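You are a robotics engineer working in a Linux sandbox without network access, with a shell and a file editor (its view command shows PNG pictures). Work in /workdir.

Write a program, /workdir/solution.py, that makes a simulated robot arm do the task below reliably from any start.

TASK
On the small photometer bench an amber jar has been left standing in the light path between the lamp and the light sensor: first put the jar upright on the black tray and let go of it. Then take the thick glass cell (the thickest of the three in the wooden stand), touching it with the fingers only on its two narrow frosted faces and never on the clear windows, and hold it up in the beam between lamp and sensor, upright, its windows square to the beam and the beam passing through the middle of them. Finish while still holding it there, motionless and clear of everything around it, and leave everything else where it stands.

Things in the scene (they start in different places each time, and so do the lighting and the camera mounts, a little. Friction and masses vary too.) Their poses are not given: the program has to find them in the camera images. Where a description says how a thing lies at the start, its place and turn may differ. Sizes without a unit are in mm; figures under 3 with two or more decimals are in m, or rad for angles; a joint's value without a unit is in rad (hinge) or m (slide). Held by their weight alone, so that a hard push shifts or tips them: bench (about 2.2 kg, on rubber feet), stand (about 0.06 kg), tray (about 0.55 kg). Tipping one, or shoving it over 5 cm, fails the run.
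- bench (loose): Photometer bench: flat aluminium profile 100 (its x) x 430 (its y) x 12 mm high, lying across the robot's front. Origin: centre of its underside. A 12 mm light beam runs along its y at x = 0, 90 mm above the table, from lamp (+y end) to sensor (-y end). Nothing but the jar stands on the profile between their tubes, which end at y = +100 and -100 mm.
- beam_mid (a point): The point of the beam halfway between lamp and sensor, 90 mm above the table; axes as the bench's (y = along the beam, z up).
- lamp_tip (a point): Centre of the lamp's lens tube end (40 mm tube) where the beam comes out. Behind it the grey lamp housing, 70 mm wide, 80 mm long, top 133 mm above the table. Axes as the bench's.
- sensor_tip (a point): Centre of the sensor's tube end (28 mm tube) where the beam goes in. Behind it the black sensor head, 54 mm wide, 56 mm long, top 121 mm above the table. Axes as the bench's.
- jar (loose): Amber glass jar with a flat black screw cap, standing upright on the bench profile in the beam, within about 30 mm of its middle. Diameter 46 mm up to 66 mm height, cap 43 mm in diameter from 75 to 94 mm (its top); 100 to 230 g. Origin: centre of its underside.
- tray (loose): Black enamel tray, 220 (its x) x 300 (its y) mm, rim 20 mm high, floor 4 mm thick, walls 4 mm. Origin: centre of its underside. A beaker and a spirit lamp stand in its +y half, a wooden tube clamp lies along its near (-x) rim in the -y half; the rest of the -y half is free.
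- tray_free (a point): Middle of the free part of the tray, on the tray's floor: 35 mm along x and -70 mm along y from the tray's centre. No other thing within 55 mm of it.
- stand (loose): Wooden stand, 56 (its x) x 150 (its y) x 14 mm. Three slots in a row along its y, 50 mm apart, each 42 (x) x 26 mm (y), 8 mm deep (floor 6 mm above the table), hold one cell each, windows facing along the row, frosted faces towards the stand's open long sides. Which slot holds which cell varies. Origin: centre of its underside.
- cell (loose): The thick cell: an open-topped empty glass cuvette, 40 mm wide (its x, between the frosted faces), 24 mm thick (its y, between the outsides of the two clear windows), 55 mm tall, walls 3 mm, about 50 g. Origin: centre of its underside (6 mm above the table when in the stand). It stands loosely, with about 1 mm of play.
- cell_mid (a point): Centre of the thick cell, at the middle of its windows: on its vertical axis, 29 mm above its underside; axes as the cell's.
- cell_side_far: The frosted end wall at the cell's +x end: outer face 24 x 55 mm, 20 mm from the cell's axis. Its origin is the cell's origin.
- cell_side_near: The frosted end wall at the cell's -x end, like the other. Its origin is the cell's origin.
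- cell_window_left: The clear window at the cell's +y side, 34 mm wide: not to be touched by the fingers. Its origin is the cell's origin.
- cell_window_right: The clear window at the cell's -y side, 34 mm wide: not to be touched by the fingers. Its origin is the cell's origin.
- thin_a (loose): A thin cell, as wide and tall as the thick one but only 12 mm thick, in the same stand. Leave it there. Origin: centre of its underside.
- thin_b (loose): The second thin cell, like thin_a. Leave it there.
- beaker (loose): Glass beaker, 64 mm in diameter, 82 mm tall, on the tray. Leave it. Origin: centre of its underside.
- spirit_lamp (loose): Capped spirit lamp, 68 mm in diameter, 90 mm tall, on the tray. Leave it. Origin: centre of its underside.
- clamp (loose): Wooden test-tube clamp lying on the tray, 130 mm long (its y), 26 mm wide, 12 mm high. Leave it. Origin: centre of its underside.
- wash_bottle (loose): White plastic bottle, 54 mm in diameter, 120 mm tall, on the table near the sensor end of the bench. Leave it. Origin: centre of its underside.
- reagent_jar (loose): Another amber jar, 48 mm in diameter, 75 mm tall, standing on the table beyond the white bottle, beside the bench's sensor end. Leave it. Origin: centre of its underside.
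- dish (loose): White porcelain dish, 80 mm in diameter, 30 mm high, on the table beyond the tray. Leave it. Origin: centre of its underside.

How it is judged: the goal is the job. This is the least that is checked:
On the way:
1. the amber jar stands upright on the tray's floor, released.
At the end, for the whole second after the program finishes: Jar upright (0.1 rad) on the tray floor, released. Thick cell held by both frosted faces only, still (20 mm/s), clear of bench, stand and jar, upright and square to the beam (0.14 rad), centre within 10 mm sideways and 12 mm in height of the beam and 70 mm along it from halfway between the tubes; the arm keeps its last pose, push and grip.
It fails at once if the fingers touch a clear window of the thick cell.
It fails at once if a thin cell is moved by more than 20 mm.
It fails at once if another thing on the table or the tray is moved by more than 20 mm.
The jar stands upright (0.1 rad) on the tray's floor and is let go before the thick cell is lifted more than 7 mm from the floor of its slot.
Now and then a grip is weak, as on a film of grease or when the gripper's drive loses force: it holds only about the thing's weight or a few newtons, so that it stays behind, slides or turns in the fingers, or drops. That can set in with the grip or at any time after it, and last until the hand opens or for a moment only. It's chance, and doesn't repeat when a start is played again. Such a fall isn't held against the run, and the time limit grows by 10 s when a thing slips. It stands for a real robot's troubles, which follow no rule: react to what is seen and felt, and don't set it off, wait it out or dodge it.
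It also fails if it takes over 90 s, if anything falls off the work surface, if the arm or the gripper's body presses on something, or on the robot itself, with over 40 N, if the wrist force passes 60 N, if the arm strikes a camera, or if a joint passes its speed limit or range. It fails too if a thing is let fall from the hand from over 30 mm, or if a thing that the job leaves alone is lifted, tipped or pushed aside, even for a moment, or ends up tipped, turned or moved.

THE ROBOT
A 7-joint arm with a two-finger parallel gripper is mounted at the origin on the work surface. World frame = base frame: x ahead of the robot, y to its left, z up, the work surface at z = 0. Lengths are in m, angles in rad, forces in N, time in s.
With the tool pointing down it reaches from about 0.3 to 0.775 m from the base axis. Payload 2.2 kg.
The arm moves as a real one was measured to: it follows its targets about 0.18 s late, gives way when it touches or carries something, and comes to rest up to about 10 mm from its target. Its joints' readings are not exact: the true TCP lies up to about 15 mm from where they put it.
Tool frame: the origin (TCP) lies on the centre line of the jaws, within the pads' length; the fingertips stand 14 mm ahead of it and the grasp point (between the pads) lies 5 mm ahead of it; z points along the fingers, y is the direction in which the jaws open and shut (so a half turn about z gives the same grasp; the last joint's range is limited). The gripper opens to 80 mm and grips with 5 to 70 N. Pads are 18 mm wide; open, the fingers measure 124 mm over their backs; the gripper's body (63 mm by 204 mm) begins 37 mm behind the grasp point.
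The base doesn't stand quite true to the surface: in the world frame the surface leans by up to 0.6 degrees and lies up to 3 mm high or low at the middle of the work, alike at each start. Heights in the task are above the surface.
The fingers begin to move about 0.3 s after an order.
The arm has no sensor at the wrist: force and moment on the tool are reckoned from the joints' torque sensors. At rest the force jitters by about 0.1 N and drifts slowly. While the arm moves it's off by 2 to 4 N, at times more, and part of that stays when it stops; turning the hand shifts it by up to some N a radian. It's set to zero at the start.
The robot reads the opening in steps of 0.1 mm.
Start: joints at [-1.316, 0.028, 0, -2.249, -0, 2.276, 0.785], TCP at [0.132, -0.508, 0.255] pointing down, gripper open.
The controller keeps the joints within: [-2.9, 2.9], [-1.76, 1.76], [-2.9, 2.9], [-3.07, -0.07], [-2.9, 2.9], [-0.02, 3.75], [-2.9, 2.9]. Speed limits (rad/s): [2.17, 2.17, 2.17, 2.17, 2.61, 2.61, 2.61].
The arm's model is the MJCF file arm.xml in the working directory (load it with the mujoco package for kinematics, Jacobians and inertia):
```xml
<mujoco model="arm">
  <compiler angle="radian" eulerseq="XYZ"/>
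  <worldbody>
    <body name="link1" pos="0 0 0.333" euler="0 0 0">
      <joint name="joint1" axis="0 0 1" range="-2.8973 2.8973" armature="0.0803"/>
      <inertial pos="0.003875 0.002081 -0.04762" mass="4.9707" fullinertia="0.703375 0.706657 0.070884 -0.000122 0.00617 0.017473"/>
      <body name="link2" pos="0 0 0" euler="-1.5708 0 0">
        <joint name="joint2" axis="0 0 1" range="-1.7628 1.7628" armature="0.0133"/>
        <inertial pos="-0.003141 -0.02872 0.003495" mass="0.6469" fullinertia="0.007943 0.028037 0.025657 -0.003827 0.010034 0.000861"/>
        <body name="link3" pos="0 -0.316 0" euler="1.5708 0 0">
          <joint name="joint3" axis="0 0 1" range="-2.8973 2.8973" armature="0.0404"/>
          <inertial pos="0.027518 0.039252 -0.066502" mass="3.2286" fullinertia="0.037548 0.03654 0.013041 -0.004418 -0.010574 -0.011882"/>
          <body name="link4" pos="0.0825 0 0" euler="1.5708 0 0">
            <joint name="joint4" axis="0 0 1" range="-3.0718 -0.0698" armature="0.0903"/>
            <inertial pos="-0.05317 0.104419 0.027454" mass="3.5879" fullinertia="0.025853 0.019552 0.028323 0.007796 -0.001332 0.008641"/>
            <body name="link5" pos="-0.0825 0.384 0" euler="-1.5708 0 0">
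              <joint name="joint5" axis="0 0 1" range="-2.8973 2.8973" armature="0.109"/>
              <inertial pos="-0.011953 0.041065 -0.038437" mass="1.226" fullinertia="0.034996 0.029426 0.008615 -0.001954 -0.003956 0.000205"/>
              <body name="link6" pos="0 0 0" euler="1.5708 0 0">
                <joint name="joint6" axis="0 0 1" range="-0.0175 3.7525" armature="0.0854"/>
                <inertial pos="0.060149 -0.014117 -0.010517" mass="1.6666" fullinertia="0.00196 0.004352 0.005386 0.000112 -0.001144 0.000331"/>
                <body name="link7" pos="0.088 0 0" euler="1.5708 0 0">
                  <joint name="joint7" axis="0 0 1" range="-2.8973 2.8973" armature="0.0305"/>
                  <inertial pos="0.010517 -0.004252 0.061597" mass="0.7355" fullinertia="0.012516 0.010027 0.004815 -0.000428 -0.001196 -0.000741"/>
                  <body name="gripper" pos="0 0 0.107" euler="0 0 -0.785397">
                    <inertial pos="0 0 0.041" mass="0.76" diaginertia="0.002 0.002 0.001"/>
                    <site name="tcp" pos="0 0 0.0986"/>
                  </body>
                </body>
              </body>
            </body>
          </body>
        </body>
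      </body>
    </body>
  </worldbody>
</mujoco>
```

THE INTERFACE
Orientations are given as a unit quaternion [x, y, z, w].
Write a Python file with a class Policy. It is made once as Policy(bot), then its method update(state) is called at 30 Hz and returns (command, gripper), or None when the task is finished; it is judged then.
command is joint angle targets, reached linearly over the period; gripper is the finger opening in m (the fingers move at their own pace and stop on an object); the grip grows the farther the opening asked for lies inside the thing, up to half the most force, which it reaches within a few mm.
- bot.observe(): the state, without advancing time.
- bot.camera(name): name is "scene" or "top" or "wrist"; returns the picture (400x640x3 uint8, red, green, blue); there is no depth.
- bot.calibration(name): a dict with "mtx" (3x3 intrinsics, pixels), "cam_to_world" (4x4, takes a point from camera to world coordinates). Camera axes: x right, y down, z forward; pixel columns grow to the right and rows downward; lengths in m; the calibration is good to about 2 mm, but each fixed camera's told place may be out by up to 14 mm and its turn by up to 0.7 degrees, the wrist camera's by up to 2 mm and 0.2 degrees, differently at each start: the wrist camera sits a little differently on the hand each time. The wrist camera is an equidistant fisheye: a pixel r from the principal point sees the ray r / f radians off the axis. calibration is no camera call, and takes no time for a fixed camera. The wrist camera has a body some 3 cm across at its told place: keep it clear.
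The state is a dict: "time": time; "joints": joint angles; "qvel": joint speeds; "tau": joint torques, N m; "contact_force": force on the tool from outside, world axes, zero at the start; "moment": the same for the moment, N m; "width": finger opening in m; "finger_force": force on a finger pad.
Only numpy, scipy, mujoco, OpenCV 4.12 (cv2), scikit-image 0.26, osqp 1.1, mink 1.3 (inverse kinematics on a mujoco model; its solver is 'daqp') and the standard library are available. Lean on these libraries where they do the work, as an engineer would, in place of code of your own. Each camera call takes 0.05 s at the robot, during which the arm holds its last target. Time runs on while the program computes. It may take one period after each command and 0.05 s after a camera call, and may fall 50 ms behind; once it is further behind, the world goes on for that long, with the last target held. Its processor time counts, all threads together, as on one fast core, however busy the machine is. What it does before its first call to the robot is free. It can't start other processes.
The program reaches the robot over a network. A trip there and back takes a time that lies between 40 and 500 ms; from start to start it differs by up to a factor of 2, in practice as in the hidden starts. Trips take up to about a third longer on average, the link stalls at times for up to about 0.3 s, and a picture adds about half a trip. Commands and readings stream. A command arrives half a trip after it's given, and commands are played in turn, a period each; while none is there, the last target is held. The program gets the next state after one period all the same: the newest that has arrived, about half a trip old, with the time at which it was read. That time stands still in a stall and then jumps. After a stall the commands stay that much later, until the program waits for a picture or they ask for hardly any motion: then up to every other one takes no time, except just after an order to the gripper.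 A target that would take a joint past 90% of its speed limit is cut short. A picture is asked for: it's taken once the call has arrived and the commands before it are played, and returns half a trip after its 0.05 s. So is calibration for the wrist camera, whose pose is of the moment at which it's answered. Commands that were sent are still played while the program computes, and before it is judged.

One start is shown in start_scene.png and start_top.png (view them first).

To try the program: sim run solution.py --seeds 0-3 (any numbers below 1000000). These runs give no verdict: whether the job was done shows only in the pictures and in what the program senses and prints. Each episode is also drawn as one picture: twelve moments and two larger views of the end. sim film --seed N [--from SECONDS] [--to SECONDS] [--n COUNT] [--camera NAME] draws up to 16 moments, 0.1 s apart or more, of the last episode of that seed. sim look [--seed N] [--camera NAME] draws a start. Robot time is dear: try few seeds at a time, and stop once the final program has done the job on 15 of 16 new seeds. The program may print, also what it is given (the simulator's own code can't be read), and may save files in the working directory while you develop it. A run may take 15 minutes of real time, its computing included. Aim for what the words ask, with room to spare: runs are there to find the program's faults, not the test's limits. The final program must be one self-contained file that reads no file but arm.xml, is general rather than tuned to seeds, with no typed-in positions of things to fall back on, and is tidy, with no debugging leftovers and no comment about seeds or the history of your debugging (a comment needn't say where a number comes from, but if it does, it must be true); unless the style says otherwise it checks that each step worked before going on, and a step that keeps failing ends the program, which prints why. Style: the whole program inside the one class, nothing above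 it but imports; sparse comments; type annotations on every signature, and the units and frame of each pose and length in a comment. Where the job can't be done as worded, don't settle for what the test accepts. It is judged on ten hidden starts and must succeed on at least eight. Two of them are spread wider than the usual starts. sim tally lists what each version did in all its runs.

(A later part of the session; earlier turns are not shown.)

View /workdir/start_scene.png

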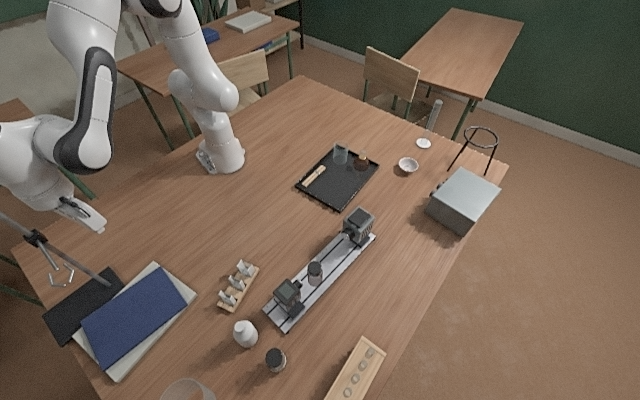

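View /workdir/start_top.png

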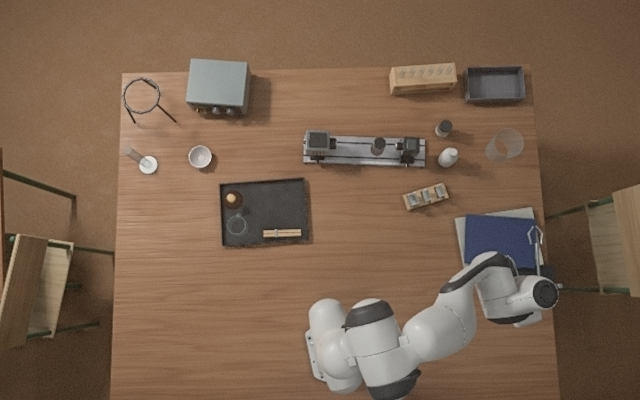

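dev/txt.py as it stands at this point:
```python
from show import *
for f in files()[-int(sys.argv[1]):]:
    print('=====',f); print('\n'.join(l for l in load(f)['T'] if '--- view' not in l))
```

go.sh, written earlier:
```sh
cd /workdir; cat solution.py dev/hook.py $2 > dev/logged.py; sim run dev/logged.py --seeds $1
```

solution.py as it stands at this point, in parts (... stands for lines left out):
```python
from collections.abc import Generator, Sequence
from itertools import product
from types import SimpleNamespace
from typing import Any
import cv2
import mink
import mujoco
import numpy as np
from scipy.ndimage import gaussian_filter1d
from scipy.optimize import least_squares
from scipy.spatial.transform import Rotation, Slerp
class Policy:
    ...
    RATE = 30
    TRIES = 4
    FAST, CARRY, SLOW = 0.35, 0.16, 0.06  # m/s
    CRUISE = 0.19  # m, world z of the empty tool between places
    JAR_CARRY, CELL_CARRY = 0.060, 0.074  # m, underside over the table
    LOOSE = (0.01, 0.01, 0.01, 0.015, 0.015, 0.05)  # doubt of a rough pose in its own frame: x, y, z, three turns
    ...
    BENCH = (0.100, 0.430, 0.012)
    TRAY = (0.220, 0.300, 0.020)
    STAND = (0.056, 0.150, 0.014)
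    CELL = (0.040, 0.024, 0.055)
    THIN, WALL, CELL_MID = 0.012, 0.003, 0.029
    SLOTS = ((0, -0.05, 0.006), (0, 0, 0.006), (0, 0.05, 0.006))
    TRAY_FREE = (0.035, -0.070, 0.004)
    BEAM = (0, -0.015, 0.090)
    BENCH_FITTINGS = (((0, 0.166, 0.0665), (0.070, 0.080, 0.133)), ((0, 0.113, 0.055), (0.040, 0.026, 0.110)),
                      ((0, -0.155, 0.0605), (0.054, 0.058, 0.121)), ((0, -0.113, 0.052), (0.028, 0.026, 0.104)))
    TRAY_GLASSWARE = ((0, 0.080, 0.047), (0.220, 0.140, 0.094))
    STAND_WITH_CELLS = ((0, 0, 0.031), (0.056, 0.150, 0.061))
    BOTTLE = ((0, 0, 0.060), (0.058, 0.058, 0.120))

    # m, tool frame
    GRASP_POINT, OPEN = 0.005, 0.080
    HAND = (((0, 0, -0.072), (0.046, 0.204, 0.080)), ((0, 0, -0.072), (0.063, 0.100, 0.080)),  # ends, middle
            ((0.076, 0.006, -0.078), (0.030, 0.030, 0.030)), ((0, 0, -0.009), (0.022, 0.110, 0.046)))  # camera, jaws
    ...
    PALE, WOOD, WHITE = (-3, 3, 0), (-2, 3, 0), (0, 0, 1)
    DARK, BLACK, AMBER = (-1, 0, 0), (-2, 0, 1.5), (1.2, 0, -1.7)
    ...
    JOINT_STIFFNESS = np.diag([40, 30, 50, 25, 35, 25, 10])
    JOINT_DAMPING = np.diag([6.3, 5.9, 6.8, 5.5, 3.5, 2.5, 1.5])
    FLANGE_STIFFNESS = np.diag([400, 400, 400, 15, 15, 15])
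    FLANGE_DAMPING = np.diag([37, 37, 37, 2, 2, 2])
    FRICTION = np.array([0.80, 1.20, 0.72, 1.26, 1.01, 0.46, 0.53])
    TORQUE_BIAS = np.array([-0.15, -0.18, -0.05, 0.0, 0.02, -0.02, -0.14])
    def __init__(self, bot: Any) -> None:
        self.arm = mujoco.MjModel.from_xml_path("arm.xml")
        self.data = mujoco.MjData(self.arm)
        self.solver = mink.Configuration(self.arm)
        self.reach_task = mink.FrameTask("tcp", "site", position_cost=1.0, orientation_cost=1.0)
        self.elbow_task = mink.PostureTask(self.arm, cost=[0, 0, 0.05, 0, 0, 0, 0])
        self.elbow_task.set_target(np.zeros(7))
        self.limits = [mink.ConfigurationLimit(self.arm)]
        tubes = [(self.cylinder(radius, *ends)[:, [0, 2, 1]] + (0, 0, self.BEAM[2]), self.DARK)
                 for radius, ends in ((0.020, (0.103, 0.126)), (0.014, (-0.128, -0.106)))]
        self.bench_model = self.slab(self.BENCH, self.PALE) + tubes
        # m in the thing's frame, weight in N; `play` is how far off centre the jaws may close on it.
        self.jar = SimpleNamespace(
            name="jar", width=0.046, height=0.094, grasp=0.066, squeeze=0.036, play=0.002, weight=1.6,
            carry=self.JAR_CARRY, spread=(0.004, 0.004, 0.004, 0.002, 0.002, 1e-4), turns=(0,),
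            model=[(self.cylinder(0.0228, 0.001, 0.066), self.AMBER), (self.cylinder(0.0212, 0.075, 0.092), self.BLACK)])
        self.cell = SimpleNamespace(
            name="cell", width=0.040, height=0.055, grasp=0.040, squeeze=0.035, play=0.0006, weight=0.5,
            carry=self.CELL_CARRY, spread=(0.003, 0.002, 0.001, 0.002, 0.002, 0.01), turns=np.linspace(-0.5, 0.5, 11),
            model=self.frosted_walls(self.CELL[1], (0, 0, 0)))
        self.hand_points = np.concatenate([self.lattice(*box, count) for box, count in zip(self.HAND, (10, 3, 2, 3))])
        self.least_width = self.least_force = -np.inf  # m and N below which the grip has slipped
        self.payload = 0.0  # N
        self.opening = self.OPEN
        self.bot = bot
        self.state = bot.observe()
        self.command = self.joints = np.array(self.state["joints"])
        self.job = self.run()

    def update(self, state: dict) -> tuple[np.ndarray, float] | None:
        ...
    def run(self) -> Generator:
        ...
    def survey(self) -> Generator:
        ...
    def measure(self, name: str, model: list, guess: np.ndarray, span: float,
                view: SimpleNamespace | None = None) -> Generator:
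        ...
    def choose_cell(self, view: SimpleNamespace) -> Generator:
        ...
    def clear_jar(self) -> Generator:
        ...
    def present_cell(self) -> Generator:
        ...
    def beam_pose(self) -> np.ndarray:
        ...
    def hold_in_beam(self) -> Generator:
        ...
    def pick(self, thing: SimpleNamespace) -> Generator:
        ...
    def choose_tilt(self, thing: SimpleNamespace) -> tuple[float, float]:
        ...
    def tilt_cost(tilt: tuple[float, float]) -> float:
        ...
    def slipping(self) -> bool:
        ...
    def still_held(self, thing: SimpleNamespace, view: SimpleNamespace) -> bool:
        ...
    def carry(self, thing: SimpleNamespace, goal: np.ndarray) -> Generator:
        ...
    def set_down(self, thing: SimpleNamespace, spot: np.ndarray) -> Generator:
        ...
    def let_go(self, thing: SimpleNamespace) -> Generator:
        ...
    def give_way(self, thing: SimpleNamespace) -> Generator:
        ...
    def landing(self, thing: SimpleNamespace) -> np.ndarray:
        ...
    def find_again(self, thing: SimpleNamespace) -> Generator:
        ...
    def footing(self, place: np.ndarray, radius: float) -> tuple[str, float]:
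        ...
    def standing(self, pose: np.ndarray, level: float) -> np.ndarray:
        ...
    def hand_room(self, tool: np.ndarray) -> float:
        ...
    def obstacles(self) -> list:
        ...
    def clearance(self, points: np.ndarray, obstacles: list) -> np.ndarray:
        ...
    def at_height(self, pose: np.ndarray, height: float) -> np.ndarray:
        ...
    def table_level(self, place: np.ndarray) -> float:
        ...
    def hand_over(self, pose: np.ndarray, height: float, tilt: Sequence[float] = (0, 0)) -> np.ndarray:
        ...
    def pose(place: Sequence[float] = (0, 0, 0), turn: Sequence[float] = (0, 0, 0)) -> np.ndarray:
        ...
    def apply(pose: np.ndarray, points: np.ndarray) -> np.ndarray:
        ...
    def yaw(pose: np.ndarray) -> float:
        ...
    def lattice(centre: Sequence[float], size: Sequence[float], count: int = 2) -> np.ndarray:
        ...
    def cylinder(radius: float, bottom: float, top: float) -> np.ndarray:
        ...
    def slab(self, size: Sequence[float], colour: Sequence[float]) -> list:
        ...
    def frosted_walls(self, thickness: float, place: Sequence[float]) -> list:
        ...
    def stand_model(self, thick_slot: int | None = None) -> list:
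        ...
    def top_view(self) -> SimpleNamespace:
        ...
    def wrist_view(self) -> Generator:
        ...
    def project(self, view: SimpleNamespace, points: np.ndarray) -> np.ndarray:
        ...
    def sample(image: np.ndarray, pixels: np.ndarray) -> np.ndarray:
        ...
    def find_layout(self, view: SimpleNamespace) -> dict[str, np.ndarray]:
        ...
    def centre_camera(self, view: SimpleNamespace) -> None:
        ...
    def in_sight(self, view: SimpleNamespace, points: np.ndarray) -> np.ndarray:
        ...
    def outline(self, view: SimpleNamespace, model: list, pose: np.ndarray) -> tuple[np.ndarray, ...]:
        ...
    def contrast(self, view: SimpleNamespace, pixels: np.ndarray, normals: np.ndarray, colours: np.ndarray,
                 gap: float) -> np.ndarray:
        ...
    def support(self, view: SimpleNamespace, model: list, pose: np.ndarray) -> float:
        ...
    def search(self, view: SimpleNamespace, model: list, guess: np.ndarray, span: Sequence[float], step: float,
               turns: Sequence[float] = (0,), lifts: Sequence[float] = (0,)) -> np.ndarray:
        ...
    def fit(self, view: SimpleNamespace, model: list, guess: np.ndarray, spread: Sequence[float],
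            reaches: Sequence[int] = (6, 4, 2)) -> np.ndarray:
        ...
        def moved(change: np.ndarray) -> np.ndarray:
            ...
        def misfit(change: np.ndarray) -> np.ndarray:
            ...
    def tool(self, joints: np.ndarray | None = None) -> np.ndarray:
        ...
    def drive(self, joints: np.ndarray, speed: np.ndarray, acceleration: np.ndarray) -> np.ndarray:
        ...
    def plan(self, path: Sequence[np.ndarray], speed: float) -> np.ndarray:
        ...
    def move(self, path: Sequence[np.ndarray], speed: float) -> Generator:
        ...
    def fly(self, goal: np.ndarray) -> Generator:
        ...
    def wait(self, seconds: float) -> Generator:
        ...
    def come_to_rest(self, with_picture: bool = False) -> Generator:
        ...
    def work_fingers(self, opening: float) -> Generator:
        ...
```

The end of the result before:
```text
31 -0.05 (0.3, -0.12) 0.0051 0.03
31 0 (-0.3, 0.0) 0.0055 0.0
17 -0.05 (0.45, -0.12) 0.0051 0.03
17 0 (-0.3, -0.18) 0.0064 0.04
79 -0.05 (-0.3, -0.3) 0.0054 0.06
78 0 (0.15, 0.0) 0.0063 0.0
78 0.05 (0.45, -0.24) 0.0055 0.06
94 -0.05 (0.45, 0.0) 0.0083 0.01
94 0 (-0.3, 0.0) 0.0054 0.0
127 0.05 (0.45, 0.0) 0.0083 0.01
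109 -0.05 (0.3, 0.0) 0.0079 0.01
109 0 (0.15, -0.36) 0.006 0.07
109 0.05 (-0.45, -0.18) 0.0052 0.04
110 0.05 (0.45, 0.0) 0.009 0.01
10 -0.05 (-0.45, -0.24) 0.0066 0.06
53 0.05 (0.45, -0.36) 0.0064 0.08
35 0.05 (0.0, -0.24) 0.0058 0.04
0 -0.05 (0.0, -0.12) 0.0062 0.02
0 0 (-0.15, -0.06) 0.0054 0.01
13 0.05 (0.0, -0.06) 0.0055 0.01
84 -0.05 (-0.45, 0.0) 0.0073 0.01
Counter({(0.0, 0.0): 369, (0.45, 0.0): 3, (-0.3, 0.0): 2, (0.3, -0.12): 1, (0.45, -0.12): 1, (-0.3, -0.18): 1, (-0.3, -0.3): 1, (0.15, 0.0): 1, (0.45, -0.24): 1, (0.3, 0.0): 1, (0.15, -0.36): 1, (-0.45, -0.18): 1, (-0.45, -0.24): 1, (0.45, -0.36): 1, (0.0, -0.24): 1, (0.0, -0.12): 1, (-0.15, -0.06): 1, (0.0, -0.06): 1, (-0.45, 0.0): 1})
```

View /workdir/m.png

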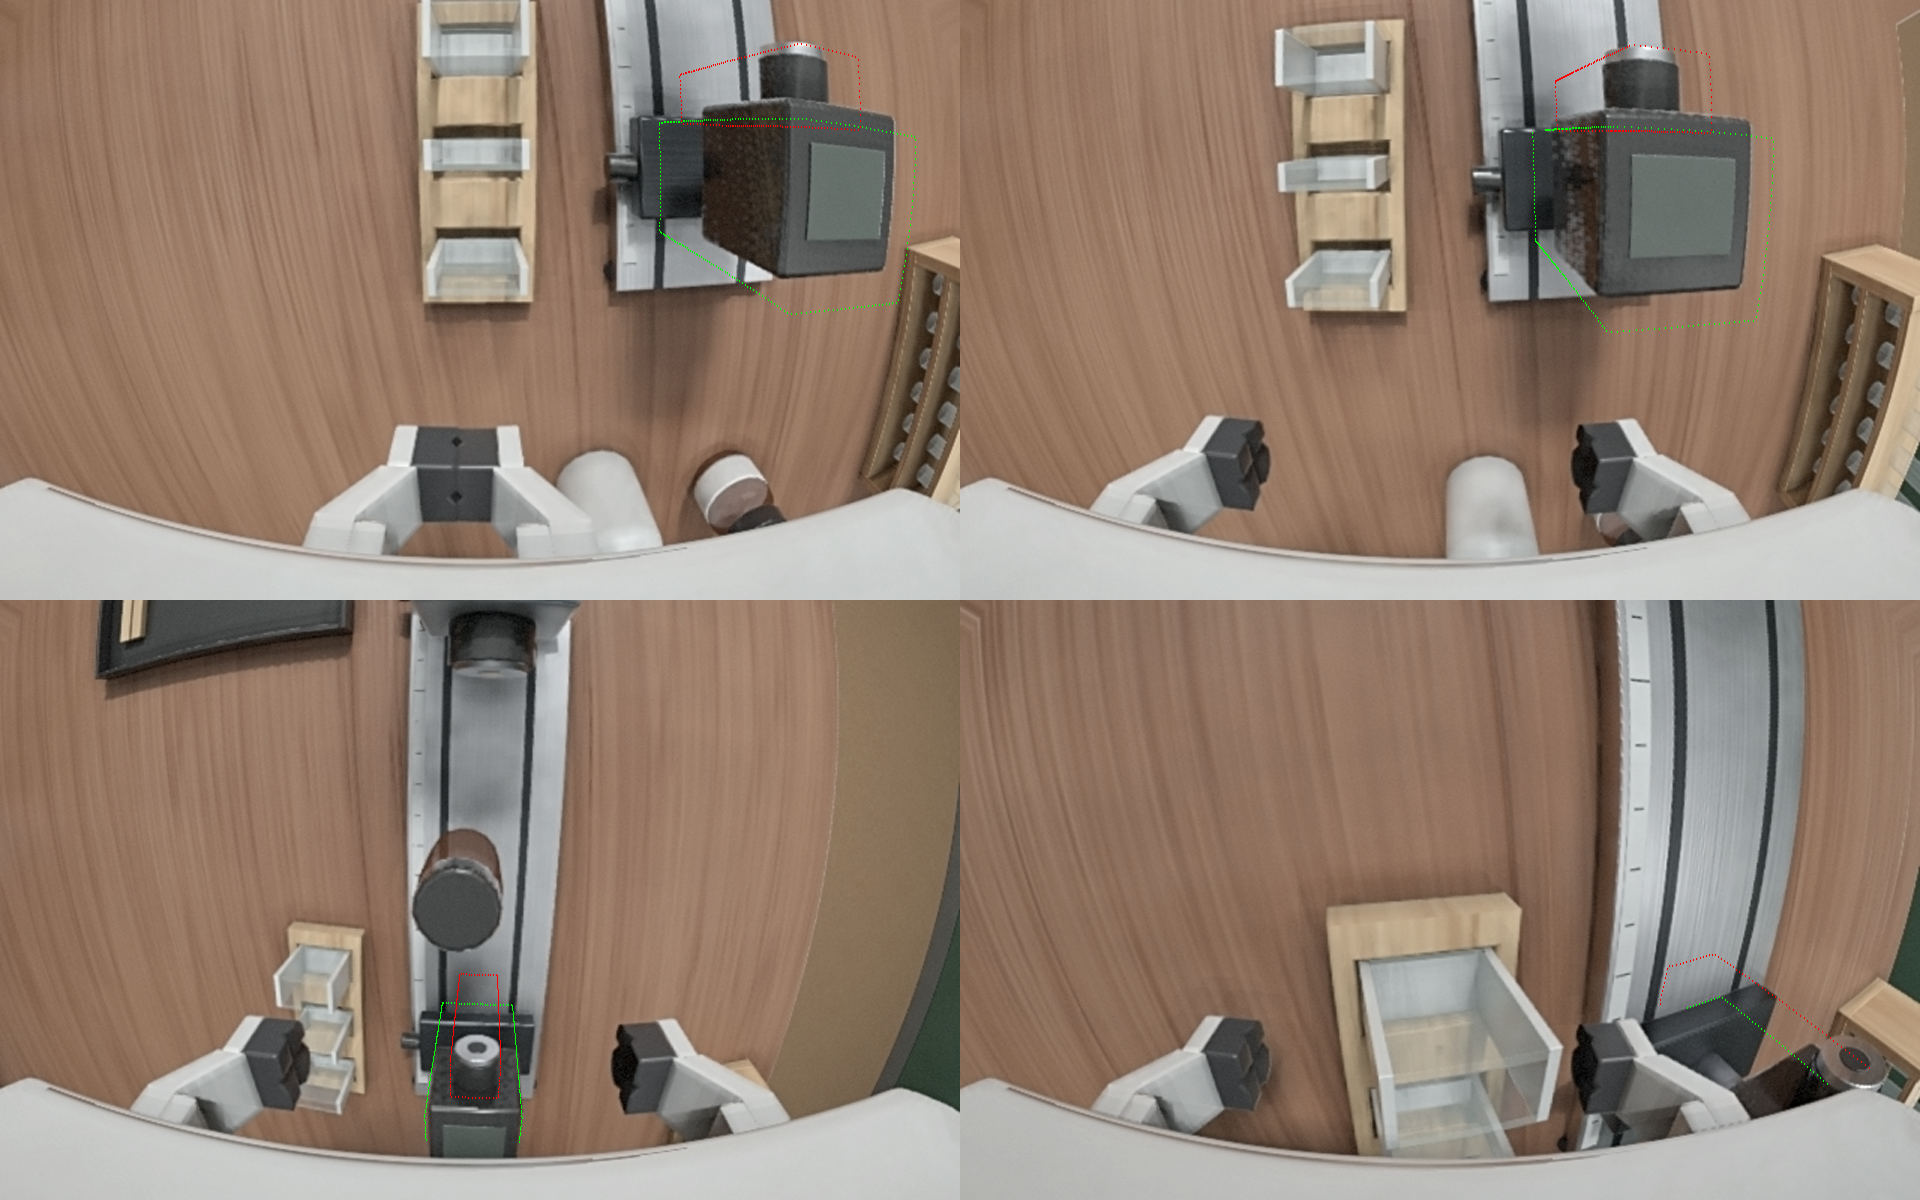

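```bash
cd /workdir; cat > dev/e2.py <<'E'
exec(open('dev/ed.py').read())
rep('((0, -0.155, 0.0605), (0.054, 0.058, 0.121)), ((0, -0.113, 0.052), (0.028, 0.026, 0.104))','((0, -0.148, 0.0605), (0.054, 0.056, 0.121)), ((0, -0.110, 0.052), (0.028, 0.020, 0.104))')
rep('(-0.128, -0.106)','(-0.120, -0.105)')
save()
E
python dev/e2.py; sh dev/go.sh 109; sh dev/go.sh 17; sh dev/go.sh 0;python dev/txt.py 3
```

```text
seed 109: ran (40.13 s, 1.06 s of it while the program computed)
  peaks (forces smoothed over 0.04 s; joint_speed as a share of its limit): {'wrist_N': 5.2, 'joint_speed': 0.47}
  printed:
    beam error mm/mrad [ 1.4  0.4  0.6  7.4 -5.2 -1.6]
    Done at 38.6 s: the jar is on the tray and the thick cell is in the beam.
    saved 530_179
seed 109 drawn, picture: /workdir/pics/film_10_109.png
1 run
seed 17: ran (87.18 s, 3.42 s of it while the program computed)
  peaks (forces smoothed over 0.04 s; joint_speed as a share of its limit): {'wrist_N': 9.37, 'joint_speed': 0.84}
  printed:
    The grip on the cell is not good at 35.9 s.
    The grip on the cell is not good at 51.0 s.
    The grip on the cell is not good at 64.6 s.
    The grip on the cell is not good at 78.4 s.
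    Stopped at 84.7 s: the cell keeps slipping
    saved 515_309
seed 17 drawn, picture: /workdir/pics/film_11_17.png
1 run
seed 0: ran (57.65 s, 1.34 s of it while the program computed)
  peaks (forces smoothed over 0.04 s; joint_speed as a share of its limit): {'wrist_N': 10.08, 'joint_speed': 0.47}
  printed:
    The grip on the cell is not good at 36.5 s.
    The grip on the cell is not good at 49.9 s.
    Stopped at 56.0 s: found no surface under the cell
    saved 400_189
seed 0 drawn, picture: /workdir/pics/film_12_0.png
1 run
===== data/run_530_179_18356.pk
  0.0 {'bench': array([650. , -45. , -26.1]), 'tray': array([465., 255.,   0.]), 'stand': array([ 530. , -180. , -127.7]), 'bottle': array([ 575., -390.,    0.])}
  4.8 rest err(tool) [ 0.6 -0.1 -0.4 -0.3 -0.1 -0.5] F [ 0.4 -2.3  1.4] w 0.4 0.0
  4.8    support 7 0.733 [ 538.  -159.2    8.   -22.9   -7.5 -120.9]
  8.1 rest err(tool) [-0.5  0.9  0.1 -0.2  0.1  0.9] F [ 0.6 -3.5  0.6] w 80.0 0.0
  8.1    support 1 0.987 [486.7 278.7   1.1 -16.4 -14.1 -37.2]
 10.7 rest err(tool) [ 0.  -0.2 -0.4 -0.7  0.  -0.1] F [ 2.9 -0.1 -1.7] w 80.0 0.0
 10.7    support 3 0.672 [665.6 -52.2   5.2  25.3 -15.8 -55.1]
 10.7 lean jar (np.float64(0.0), np.float64(0.0))
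 12.8 rest err(tool) [ 0.2 -0.2 -0.7 -0.3 -0.3 -0.1] F [ 3.1 -2.8  3.3] w 72.0 0.0
 12.8    support 2 0.884 [653.3 -33.3  16.3  24.8 -15.8 -55.1]
 14.9 rest err(tool) [-0.2 -0.3 -1.  -0.2 -0.3  0.1] F [ 1.8 -5.1  3.6] w 72.0 0.0
 14.9    support 2 0.706 [653.1 -31.7  17.5  24.3 -15.9 -55.1]
 17.8 rest err(tool) [ 0.3 -0.9  0.2  1.  -0.4 -0.5] F [ 2.8 -2.4 -2.9] w 45.1 35.0
 17.8    support 2 0.774 [651.8 -32.9  67.6 -24.8 -15.5 -54.5]
 17.8    support 2 0.774 [651.8 -32.9  67.6 -24.8 -15.5 -54.5]
 17.8    in hand True [ -0.2  -1.5   2.6 -48.7  -0.6   0.1]
 23.8 rest err(tool) [ 0.2  2.  -6.9 -6.1  2.3  0.3] F [ 0.1 -3.2  3. ] w 45.1 35.0
 26.6 rest err(tool) [-0.8  0.4 -0.5 -0.8 -0.3  0.7] F [ 3.6 -2.2  1.2] w 72.0 0.0
 26.6    support 2 0.722 [522.4 205.8   7.1 -14.5 -15.2 -37.4]
 26.6 lean cell (np.float64(0.0), np.float64(0.0))
 29.5 rest err(tool) [ 0.4 -0.1 -0.3 -0.4 -0.  -0.1] F [ 2.  -2.8  1.2] w 66.0 0.0
 29.5    support 2 0.509 [ 546.5 -106.    13.3  -29.4   -9.  -118.6]
 31.5 rest err(tool) [ 0.4 -0.2 -0.9 -0.5 -0.1 -0.1] F [ 3.6 -1.9  1.4] w 66.0 0.0
 31.5    support 2 0.499 [ 546.4 -105.1   13.2  -29.5   -9.4 -116.6]
 34.8 rest err(tool) [-0.1 -0.4 -0.6 -0.4 -0.2  0.5] F [ 5.  -3.4 -0.6] w 39.8 35.0
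 34.8    support 2 0.502 [ 546.4 -104.5   82.9  -19.8  -14.4 -116.2]
 34.8    support 2 0.502 [ 546.4 -104.5   82.9  -19.8  -14.4 -116.2]
 34.8    in hand True [ 0.3  0.7  0.6  9.9 -4.6  0.6]
 37.9 rest err(tool) [ 0.3 -0.4 -1.  -0.3 -0.3 -0.1] F [ 2.1 -3.7  2.7] w 39.8 35.0
 37.9    support 2 0.66 [663.6 -68.1  67.1  30.4 -20.8 -55.6]
 37.9    support 2 0.66 [663.6 -68.1  67.1  30.4 -20.8 -55.6]
 37.9    in hand True [ 0.2  0.2  0.3  5.4 -4.7 -0.4]
 37.9    support 3 0.969 [664.  -52.1   5.8  24.  -15.8 -54.6]
 38.6 rest err(tool) [-0.  0. -0. -0. -0.  0.] F [ 2.1 -3.4  2.1] w 39.8 35.0
 38.6    support 2 0.659 [663.6 -68.1  67.   30.3 -21.1 -55.6]
 38.6    support 2 0.659 [663.6 -68.1  67.   30.3 -21.1 -55.6]
 38.6    in hand True [ 0.2  0.2  0.3  5.3 -5.  -0.4]
 38.6    support 3 0.969 [664.  -52.1   5.8  22.8 -15.8 -53.9]
 38.6 BEAM True [ 1.4  0.4  0.6  7.4 -5.2 -1.6]
===== data/run_515_309_18462.pk
  0.0 {'bench': array([ 645. , -145. ,  -26.1]), 'tray': array([385., 285.,  50.]), 'stand': array([ 515. , -310. ,  229.8]), 'bottle': array([ 565., -430.,    0.])}
  4.6 rest err(tool) [ 1.  -0.1 -0.9  0.4  0.4 -2.7] F [ 1.1 -4.8  2.3] w 0.4 0.0
  4.6    support 7 0.794 [ 535.2 -334.8   12.2  -19.2   10.1  211.8]
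  6.2 rest err(tool) [ 1.7  0.1 -0.7  0.1  1.2 -0.4] F [ 0.3 -0.3  2.1] w 79.8 0.0
  6.2    support 7 0.803 [ 535.5 -336.2   14.2  -47.3   -0.6  212.4]
  9.5 rest err(tool) [-0.7  1.3  0.4 -0.1 -1.   1.1] F [ 1.9 -3.9  1.5] w 80.0 0.0
  9.5    support 1 0.95 [415.7 266.6   0.6 -11.5 -10.8  66.9]
 12.4 rest err(tool) [ 0.5 -0.5 -0.5 -0.1 -1.  -0.6] F [ 0.3 -2.6  3. ] w 80.0 0.0
 12.4    support 3 0.535 [ 670.6 -146.6   11.5   -6.5   -1.4  -44.5]
 12.4 lean jar (np.float64(0.0), np.float64(0.0))
 14.3 rest err(tool) [ 0.6 -0.4 -0.8 -0.1  0.2  0. ] F [-0.4 -4.2  1.2] w 72.0 0.0
 14.3    support 2 0.924 [ 659.2 -162.6   18.8   -7.1   -2.4  -44.4]
 16.4 rest err(tool) [ 0.9 -0.4 -1.1 -0.2  0.4 -0.7] F [-1.  -3.2  4.7] w 72.0 0.0
 16.4    support 2 0.888 [ 659.3 -160.7   20.5   -8.1   -3.5  -44.4]
 19.3 rest err(tool) [-0.1 -0.6 -1.6 -0.4 -0.6  0.6] F [-0.7 -2.1 -0.9] w 45.0 35.0
 19.3    support 2 0.753 [ 658.7 -161.1   74.   -24.6   -7.3  -45. ]
 19.3    support 2 0.753 [ 658.7 -161.1   74.   -24.6   -7.3  -45. ]
 19.3    in hand True [ -0.   -0.4   0.9 -15.9  -3.4   0. ]
 25.1 rest err(tool) [-0.4  2.9 -8.9 -8.1  2.2  0.7] F [ 1.5 -3.3  7.3] w 45.0 35.0
 27.7 rest err(tool) [-0.8  0.5  0.  -0.5 -0.5  0.7] F [ 0.9 -2.1  0.3] w 72.0 0.0
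 27.7    support 2 0.777 [459.8 197.    6.6  -9.3 -12.6  66.3]
 27.7 lean cell (np.float64(-0.3), np.float64(-0.12))
 31.2 rest err(tool) [ 1.8 -0.1 -0.7  1.6  2.6  2.4] F [ 2.9 -5.5  1.1] w 69.6 0.0
 31.2    support 2 0.554 [ 537.8 -330.6   19.6  -63.9   -2.7  210.7]
 33.1 rest err(tool) [ 1.7 -0.3 -0.9  1.7  2.   2.3] F [ 2.1 -4.5  3.1] w 69.6 0.0
 33.1    support 2 0.49 [ 537.9 -330.2   19.5  -63.8   -2.6  211.6]
 36.2 rest err(tool) [ 1.6 -0.6 -0.8  2.6  2.1  2.2] F [ 0.5 -2.8  0.2] w 41.0 34.2
 36.2    support 2 0.472 [ 536.6 -327.5   84.2  -34.1   -2.2  210. ]
 36.2    support 2 0.472 [ 536.6 -327.5   84.2  -34.1   -2.2  210. ]
 36.2    in hand True [ 0.   1.3 -4.3 27.3 -1.4  1. ]
 40.1 rest err(tool) [ 1.5  0.2 -1.3  0.6  1.3  3.1] F [ 1.8 -1.6  3.5] w 41.0 34.2
 41.2 rest err(tool) [-1.3  1.3 -6.3 -2.9 -5.3  2. ] F [ 0.1 -0.8  6.5] w 41.0 34.4
 43.9 rest err(tool) [ 1.2 -0.4 -0.6  0.6  1.5  1.4] F [ 0.5 -5.7  1. ] w 66.0 0.0
 43.9    support 2 0.646 [ 457.2 -369.8   12.3  -62.9   -1.4  229.7]
 43.9 lean cell (np.float64(0.0), np.float64(0.0))
 45.7 rest err(tool) [ 1.6  0.1 -0.7  0.6  1.6  0.3] F [ 0.5 -2.8  2.7] w 66.0 0.0
 45.7    support 2 0.585 [ 457.6 -369.    11.7  -62.7   -1.2  228.9]
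 47.7 rest err(tool) [ 1.7  0.2 -0.8  0.6  1.6 -0.2] F [ 2.5 -3.9  4.1] w 66.0 0.0
 47.7    support 2 0.494 [ 458.1 -368.5   10.6  -62.5   -1.1  228.2]
 51.0 rest err(tool) [ 1.3 -0.4 -0.9  0.7  1.5  0.5] F [ 2.2 -4.4 -0.4] w 39.8 35.0
 51.0    support 2 0.31 [ 457.1 -366.4   89.4  -38.7   -8.7  227.7]
 51.0    support 2 0.418 [ 459.2 -371.6   92.1 -229.6  -36.2  236.3]
 51.0    support 2 0.331 [ 456.3 -363.8   92.4  125.1    3.6  228.3]
 51.0    support 2 0.131 [ 462.1 -384.9   86.9 -440.4  -15.1  235. ]
 51.0    support 2 0.197 [ 454.5 -356.5   93.2  352.6    4.6  229.9]
 51.0    support 2 0.08 [ 460.5 -364.6   91.5  -79.5  -82.1  233.1]
 51.0    support 2 0.21 [ 453.9 -367.3   90.5  -49.4   79.7  222.6]
 51.0    support 2 -0.001 [ 465.4 -364.5   88.   -73.7 -191.5  239.6]
 51.0    support 2 0.119 [ 449.2 -367.2   91.2  -56.6  193.5  215.5]
 51.0    support 2 0.418 [ 459.2 -371.6   92.1 -229.6  -36.2  236.3]
 51.0    in hand False [   0.8   -4.9    2.7 -168.6  -36.2    6.4]
 51.4 rest err(tool) [-0. -0.  0.  0. -0.  0.] F [ 1.7 -4.1 -0.4] w 39.8 35.0
 51.4    support 2 0.311 [ 457.1 -366.4   89.5  -40.6   -8.   227.8]
 51.4    support 2 0.393 [ 459.2 -371.8   91.9 -225.8  -33.7  235.5]
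 51.4    support 2 0.316 [ 456.3 -363.8   91.9  127.     3.3  228.4]
 51.4    support 2 0.139 [ 462.2 -384.5   86.8 -441.1  -19.6  237.1]
 51.4    support 2 0.224 [ 454.3 -355.9   93.1  348.7    5.9  230.4]
 51.4    support 2 0.162 [ 460.3 -364.5   92.2  -67.1  -82.3  233. ]
 51.4    support 2 0.304 [ 454.3 -367.1   90.7  -47.2   72.   222.9]
 51.4    support 2 0.015 [ 465.1 -364.6   89.1  -89.  -191.3  239.4]
 51.4    support 2 0.132 [ 449.1 -367.2   90.9  -66.1  195.2  215.6]
 51.4    support 2 0.393 [ 459.2 -371.8   91.9 -225.8  -33.7  235.5]
 51.4    in hand False [   0.8   -5.     2.5 -164.7  -33.7    5.8]
 54.9 rest err(tool) [ 0.9  0.2 -9.  -2.7 -2.2 -0.6] F [ 1.  -2.4  5.3] w 39.8 35.0
 57.6 rest err(tool) [ 1.2  0.1 -0.9  0.4  1.5  0.3] F [ 1.5 -2.8  1.8] w 66.0 0.0
 57.6    support 2 0.602 [ 447.9 -365.3   12.2  -63.1    1.6  291.3]
 57.6 lean cell (np.float64(0.0), np.float64(0.0))
 59.6 rest err(tool) [ 1.6  0.2 -0.5  0.7  1.8  0.4] F [ 4.  -2.3  3. ] w 66.0 0.0
 59.6    support 2 0.617 [ 448.4 -364.3   11.7  -62.9    1.2  285.9]
 61.4 rest err(tool) [ 1.7  0.3 -0.8  0.7  1.7 -0.2] F [ 0.6 -2.4  2.9] w 66.0 0.0
 61.4    support 2 0.517 [ 448.9 -363.7   10.7  -62.8    1.2  284.1]
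 64.6 rest err(tool) [ 1.4 -0.2 -0.7  0.7  1.7  0.3] F [ 2.1 -3.5  0.4] w 39.9 34.9
 64.6    support 2 0.242 [ 447.9 -361.6   92.5  -45.1    5.7  283.5]
 64.6    support 2 0.234 [ 450.7 -367.3   91.5 -238.4  -30.7  292.3]
 64.6    support 2 0.325 [ 447.3 -358.9   91.6  126.8   -3.6  283. ]
 64.6    support 2 0.046 [ 453.6 -379.8   87.7 -439.7   -0.1  284.7]
 64.6    support 2 0.141 [ 445.2 -351.7   92.3  351.5   -5.1  281.2]
 64.6    support 2 0.121 [ 451.7 -359.8   91.4  -88.1  -88.1  289.4]
 64.6    support 2 0.292 [ 445.4 -362.3   90.9  -68.3   76.4  279. ]
 64.6    support 2 0.001 [ 459.8 -359.1   69.4  -47.1 -189.1  295.7]
 64.6    support 2 0.106 [ 438.5 -365.4   74.7  -81.7  192.5  272. ]
 64.6    support 2 0.325 [ 447.3 -358.9   91.6  126.8   -3.6  283. ]
 64.6    in hand False [  0.    3.4   2.9 187.8  -5.5  -1.1]
 65.0 rest err(tool) [0. 0. 0. 0. 0. 0.] F [ 2.  -3.8  1.2] w 39.9 34.9
 65.0    support 2 0.259 [ 447.9 -361.6   92.6  -46.9    5.6  283.6]
 65.0    support 2 0.305 [ 450.7 -367.1   91.5 -237.1  -33.4  292.9]
 65.0    support 2 0.312 [ 447.2 -359.    92.   123.4    2.9  284. ]
 65.0    support 2 0.015 [ 453.8 -380.7   86.2 -461.8   -0.2  284.8]
 65.0    support 2 0.125 [ 445.  -351.2   92.9  349.8   -5.7  281. ]
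 65.0    support 2 0.115 [ 451.8 -359.7   91.3  -85.4  -89.5  289.4]
 65.0    support 2 0.304 [ 445.3 -362.    91.6  -69.2   79.8  278.9]
 65.0    support 2 -0.01 [ 459.9 -359.5   69.2  -57.3 -190.5  295.6]
 65.0    support 2 0.051 [ 438.9 -365.9   75.9  -70.9  190.6  272. ]
 65.0    support 2 0.312 [ 447.2 -359.    92.   123.4    2.9  284. ]
 65.0    in hand False [ -0.1   3.3   3.4 184.5   0.9   0.3]
 68.6 rest err(tool) [-1.1  0.6 -6.  -0.7 -5.   1.3] F [ 1.2 -1.1  3.7] w 39.9 34.9
 71.2 rest err(tool) [ 1.4  0.1 -0.7  0.5  1.7 -0.1] F [ 2.4 -2.6 -0.4] w 66.0 0.0
 71.2    support 2 0.672 [ 447.8 -365.8   12.6  -63.1    1.3  280.9]
 71.2 lean cell (np.float64(0.0), np.float64(0.0))
 73.2 rest err(tool) [ 1.6  0.2 -0.7  0.6  1.6 -0. ] F [ 1.2 -1.6  3.3] w 66.0 0.0
 73.2    support 2 0.625 [ 448.2 -364.9   11.9  -62.9    1.2  279.3]
 75.1 rest err(tool) [ 1.7  0.3 -0.8  0.6  1.6 -0.2] F [ 0.9 -2.3  2.8] w 66.0 0.0
 75.1    support 2 0.522 [ 448.7 -364.4   10.7  -62.8    1.2  279.1]
 78.4 rest err(tool) [ 1.4 -0.2 -0.8  0.7  1.6  0.4] F [ 2.  -3.2  0.8] w 39.8 34.9
 78.4    support 2 0.254 [ 447.8 -362.4   92.5  -46.6    5.3  278.5]
 78.4    support 2 0.372 [ 450.1 -367.2   91.9 -224.7  -30.7  286.9]
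 78.4    support 2 0.316 [ 447.1 -359.6   91.7  128.9   -0.   278.4]
 78.4    support 2 0.035 [ 453.5 -380.8   87.  -441.4    0.9  279.2]
 78.4    support 2 0.102 [ 444.9 -351.7   92.8  353.7   -4.1  276.8]
 78.4    support 2 0.134 [ 451.4 -360.5   91.5  -76.9  -86.3  284.2]
 78.4    support 2 0.162 [ 444.2 -364.7   89.5  -69.4   93.6  273.4]
 78.4    support 2 0.034 [ 460.9 -360.8   66.4  -52.1 -196.9  291.2]
 78.4    support 2 0.057 [ 441.3 -365.1   91.1  -75.   179.8  267.8]
 78.4    support 2 0.372 [ 450.1 -367.2   91.9 -224.7  -30.7  286.9]
 78.4    in hand False [   0.9   -4.7    2.6 -163.5  -33.     6.2]
 78.8 rest err(tool) [ 0.  0.  0. -0.  0.  0.] F [ 1.6 -3.3  1. ] w 39.8 34.9
 78.8    support 2 0.259 [ 447.8 -362.4   92.6  -47.9    4.3  278.4]
 78.8    support 2 0.363 [ 450.2 -367.3   91.8 -225.2  -30.2  286.8]
 78.8    support 2 0.318 [ 447.1 -359.6   91.6  130.6   -1.6  278.2]
 78.8    support 2 0.039 [ 453.8 -380.7   85.6 -452.5   -1.4  280.2]
 78.8    support 2 0.123 [ 444.6 -351.4   93.   349.6   -1.5  277.8]
 78.8    support 2 0.119 [ 451.4 -360.4   91.7  -87.1  -86.4  284.1]
 78.8    support 2 0.277 [ 444.8 -362.7   92.1  -74.2   89.7  273.2]
 78.8    support 2 -0.009 [ 460.7 -359.6   66.2  -54.5 -197.1  291.1]
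 78.8    support 2 0.068 [ 441.1 -364.6   91.4  -91.7  188.6  267.3]
 78.8    support 2 0.363 [ 450.2 -367.3   91.8 -225.2  -30.2  286.8]
 78.8    in hand False [   0.9   -4.8    2.5 -164.   -32.5    6.1]
 82.5 rest err(tool) [ 0.8  0.1 -6.7 -1.9 -1.6 -0.5] F [ 0.1 -2.8  6.5] w 39.8 34.9
 85.0 rest err(tool) [ 1.5  0.1 -0.7  0.6  1.9  0.2] F [ 2.2 -1.4  0.5] w 66.0 0.0
 85.0    support 2 0.71 [ 449.  -364.    12.5  -62.4    5.2  359.6]
===== data/run_400_189_18537.pk
  0.0 {'bench': array([ 555. ,  -70. , -182.6]), 'tray': array([400., 425.,   0.]), 'stand': array([ 400. , -190. ,  -76.6]), 'bottle': array([ 605., -375.,    0.])}
  4.4 rest err(tool) [ 0.3 -0.   0.1  0.3  0.2 -0.4] F [ -5.8 -10.8  -0.3] w 0.4 0.0
  4.4    support 7 0.706 [ 398.4 -197.8    7.8  -25.2   -6.5  -66.7]
  8.0 rest err(tool) [-0.7  1.1  0.2 -0.1  0.2  1.2] F [ -2.5 -12.   -1.5] w 80.0 0.0
  8.0    support 1 0.988 [401.4 420.9   1.1 -16.8  -8.9 -17.4]
 11.0 rest err(tool) [ 0.   0.2 -0.1 -0.4  0.  -0. ] F [-6.1 -9.1 -0.5] w 80.0 0.0
 11.0    support 3 0.542 [ 555.2  -79.    11.8  -14.7   -0.9 -166.7]
 11.0 lean jar (np.float64(0.0), np.float64(0.0))
 12.9 rest err(tool) [ 0.1 -0.  -0.2 -0.5 -0.1  0.1] F [ -4.4 -10.4   0.4] w 72.0 0.0
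 12.9    support 2 0.87 [ 569.1  -48.6   18.1  -15.    -2.1 -166.7]
 14.9 rest err(tool) [ 0.4 -0.2 -0.5 -0.7 -0.  -0.3] F [ -5.6 -12.3  -0.4] w 72.0 0.0
 14.9    support 2 0.931 [ 569.2  -46.7   19.4  -15.4   -3.7 -166.7]
 17.8 rest err(tool) [ 0.  -0.2 -0.5 -0.4 -0.3  0.1] F [ -7.3 -13.7  -6.1] w 45.0 35.0
 17.8    support 2 0.843 [ 569.4  -46.7   73.   -23.6   -9.1 -166.7]
 17.8    support 2 0.843 [ 569.4  -46.7   73.   -23.6   -9.1 -166.7]
 17.8    in hand True [ 0.4  0.   0.8 -7.9 -5.1  0. ]
 23.9 rest err(tool) [ 0.6  2.1 -8.7 -5.7  4.   0.4] F [ -5.9 -13.5   2.7] w 45.0 35.0
 26.6 rest err(tool) [-0.8  0.7  0.7 -1.  -0.2  0.6] F [ -5.6 -12.8  -0.8] w 72.0 0.0
 26.6    support 2 0.645 [439.4 349.7   8.1 -13.6 -10.7 -17.7]
 26.6 lean cell (np.float64(0.0), np.float64(-0.06))
 30.4 rest err(tool) [ 0.5 -0.6  0.2  1.3  0.5  0.2] F [ -4.2 -11.5   1.2] w 67.8 0.0
 30.4    support 2 0.586 [ 395.8 -244.9   14.7  -31.4   -6.4  -68.9]
 32.4 rest err(tool) [ 0.6 -0.7 -0.2  1.   0.4  0.1] F [ -4.1 -11.4   0.9] w 67.8 0.0
 32.4    support 2 0.573 [ 396.3 -244.2   13.9  -31.4   -6.2  -70.1]
 33.6 rest err(tool) [ 1.  -0.5 -0.3  0.9  0.7  0. ] F [ -4.4 -11.7   1.3] w 67.8 0.0
 33.6    support 2 0.577 [ 396.3 -244.1   13.7  -31.3   -5.9  -69.5]
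 36.9 rest err(tool) [ 0.8 -0.3 -0.2  0.9  0.6 -0.5] F [ -6.  -10.8  -2.2] w 40.2 34.3
 36.9    support 2 0.523 [ 395.5 -242.7   82.1  -18.9   -7.1  -69.4]
 36.9    support 2 0.523 [ 395.5 -242.7   82.1  -18.9   -7.1  -69.4]
 36.9    in hand True [-0.5  0.5  0.2 11.9 -2.1 -0.5]
 40.8 rest err(tool) [-0.3  1.2 -5.5 -5.6 -3.7  0. ] F [-6.3 -8.7  5.2] w 40.2 34.5
 43.4 rest err(tool) [ 0.7 -0.4  0.3  0.7  0.5 -0.1] F [ -5.  -10.3  -1. ] w 66.0 0.0
 43.4    support 2 0.588 [ 304.8 -245.     8.5  -30.9   -5.3  -69.2]
 43.4 lean cell (np.float64(0.0), np.float64(0.0))
 45.3 rest err(tool) [ 0.8 -0.6  0.3  0.8  0.5  0. ] F [ -4.1 -13.1  -0.8] w 66.0 0.0
 45.3    support 2 0.589 [ 305.6 -244.     8.1  -30.8   -5.1  -68.2]
 47.2 rest err(tool) [ 1.1 -0.6  0.1  0.5  0.5 -0.3] F [ -4.3 -11.1   1.1] w 66.0 0.0
 47.2    support 2 0.557 [ 305.9 -243.4    7.3  -30.7   -5.   -68.8]
 48.4 rest err(tool) [ 0.7 -0.8  0.   0.5  0.3 -0.2] F [ -4.2 -11.4   1.4] w 66.0 0.0
 48.4    support 2 0.527 [ 305.9 -243.3    7.   -30.6   -5.   -69.1]
 50.2 rest err(tool) [ 0.4  0.3 -1.8 -2.8 -2.4 -0. ] F [ -5.7 -10.9  -3.1] w 40.0 9.8
 50.2    support 2 0.448 [ 305.5 -241.9   23.6  -14.4   -5.5  -69.9]
 50.2    support 2 0.309 [ 306.2 -248.7   24.5 -174.1  -29.8  -66.1]
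 50.2    support 2 0.259 [ 306.3 -238.3   24.3  128.6  -23.8  -71.1]
 50.2    support 2 0.239 [ 305.6 -256.9   27.4 -400.3  -30.7  -58.5]
 50.2    support 2 0.157 [ 307.6 -228.5   25.2  382.   -27.5  -76.7]
 50.2    support 2 0.036 [ 310.1 -243.    23.3  -41.7  -96.5  -65.9]
 50.2    support 2 0.498 [ 304.9 -242.2   23.2  -24.7   13.5  -70.3]
 50.2    support 2 0.498 [ 304.9 -242.2   23.2  -24.7   13.5  -70.3]
 50.2    in hand True [-1.5  0.4  0.6  8.4 21.2 -0.6]
 53.0 rest err(tool) [ 0.7 -0.4 -1.4 -0.8 -0.8 -0.1] F [ -3.9 -12.    0.1] w 40.0 9.8
 54.1 rest err(tool) [ 0.8 -0.3 -1.8 -1.5 -1.2 -0.2] F [ -5.2 -12.9   0.8] w 40.0 9.8
 55.2 rest err(tool) [ 0.8 -0.1 -1.9 -1.9 -1.4 -0.3] F [ -6.5 -11.    0.4] w 40.0 9.8
 56.2 rest err(tool) [ 0.8 -0.1 -2.  -2.  -1.5 -0.2] F [ -6.2 -12.   -0.3] w 40.0 9.8
```

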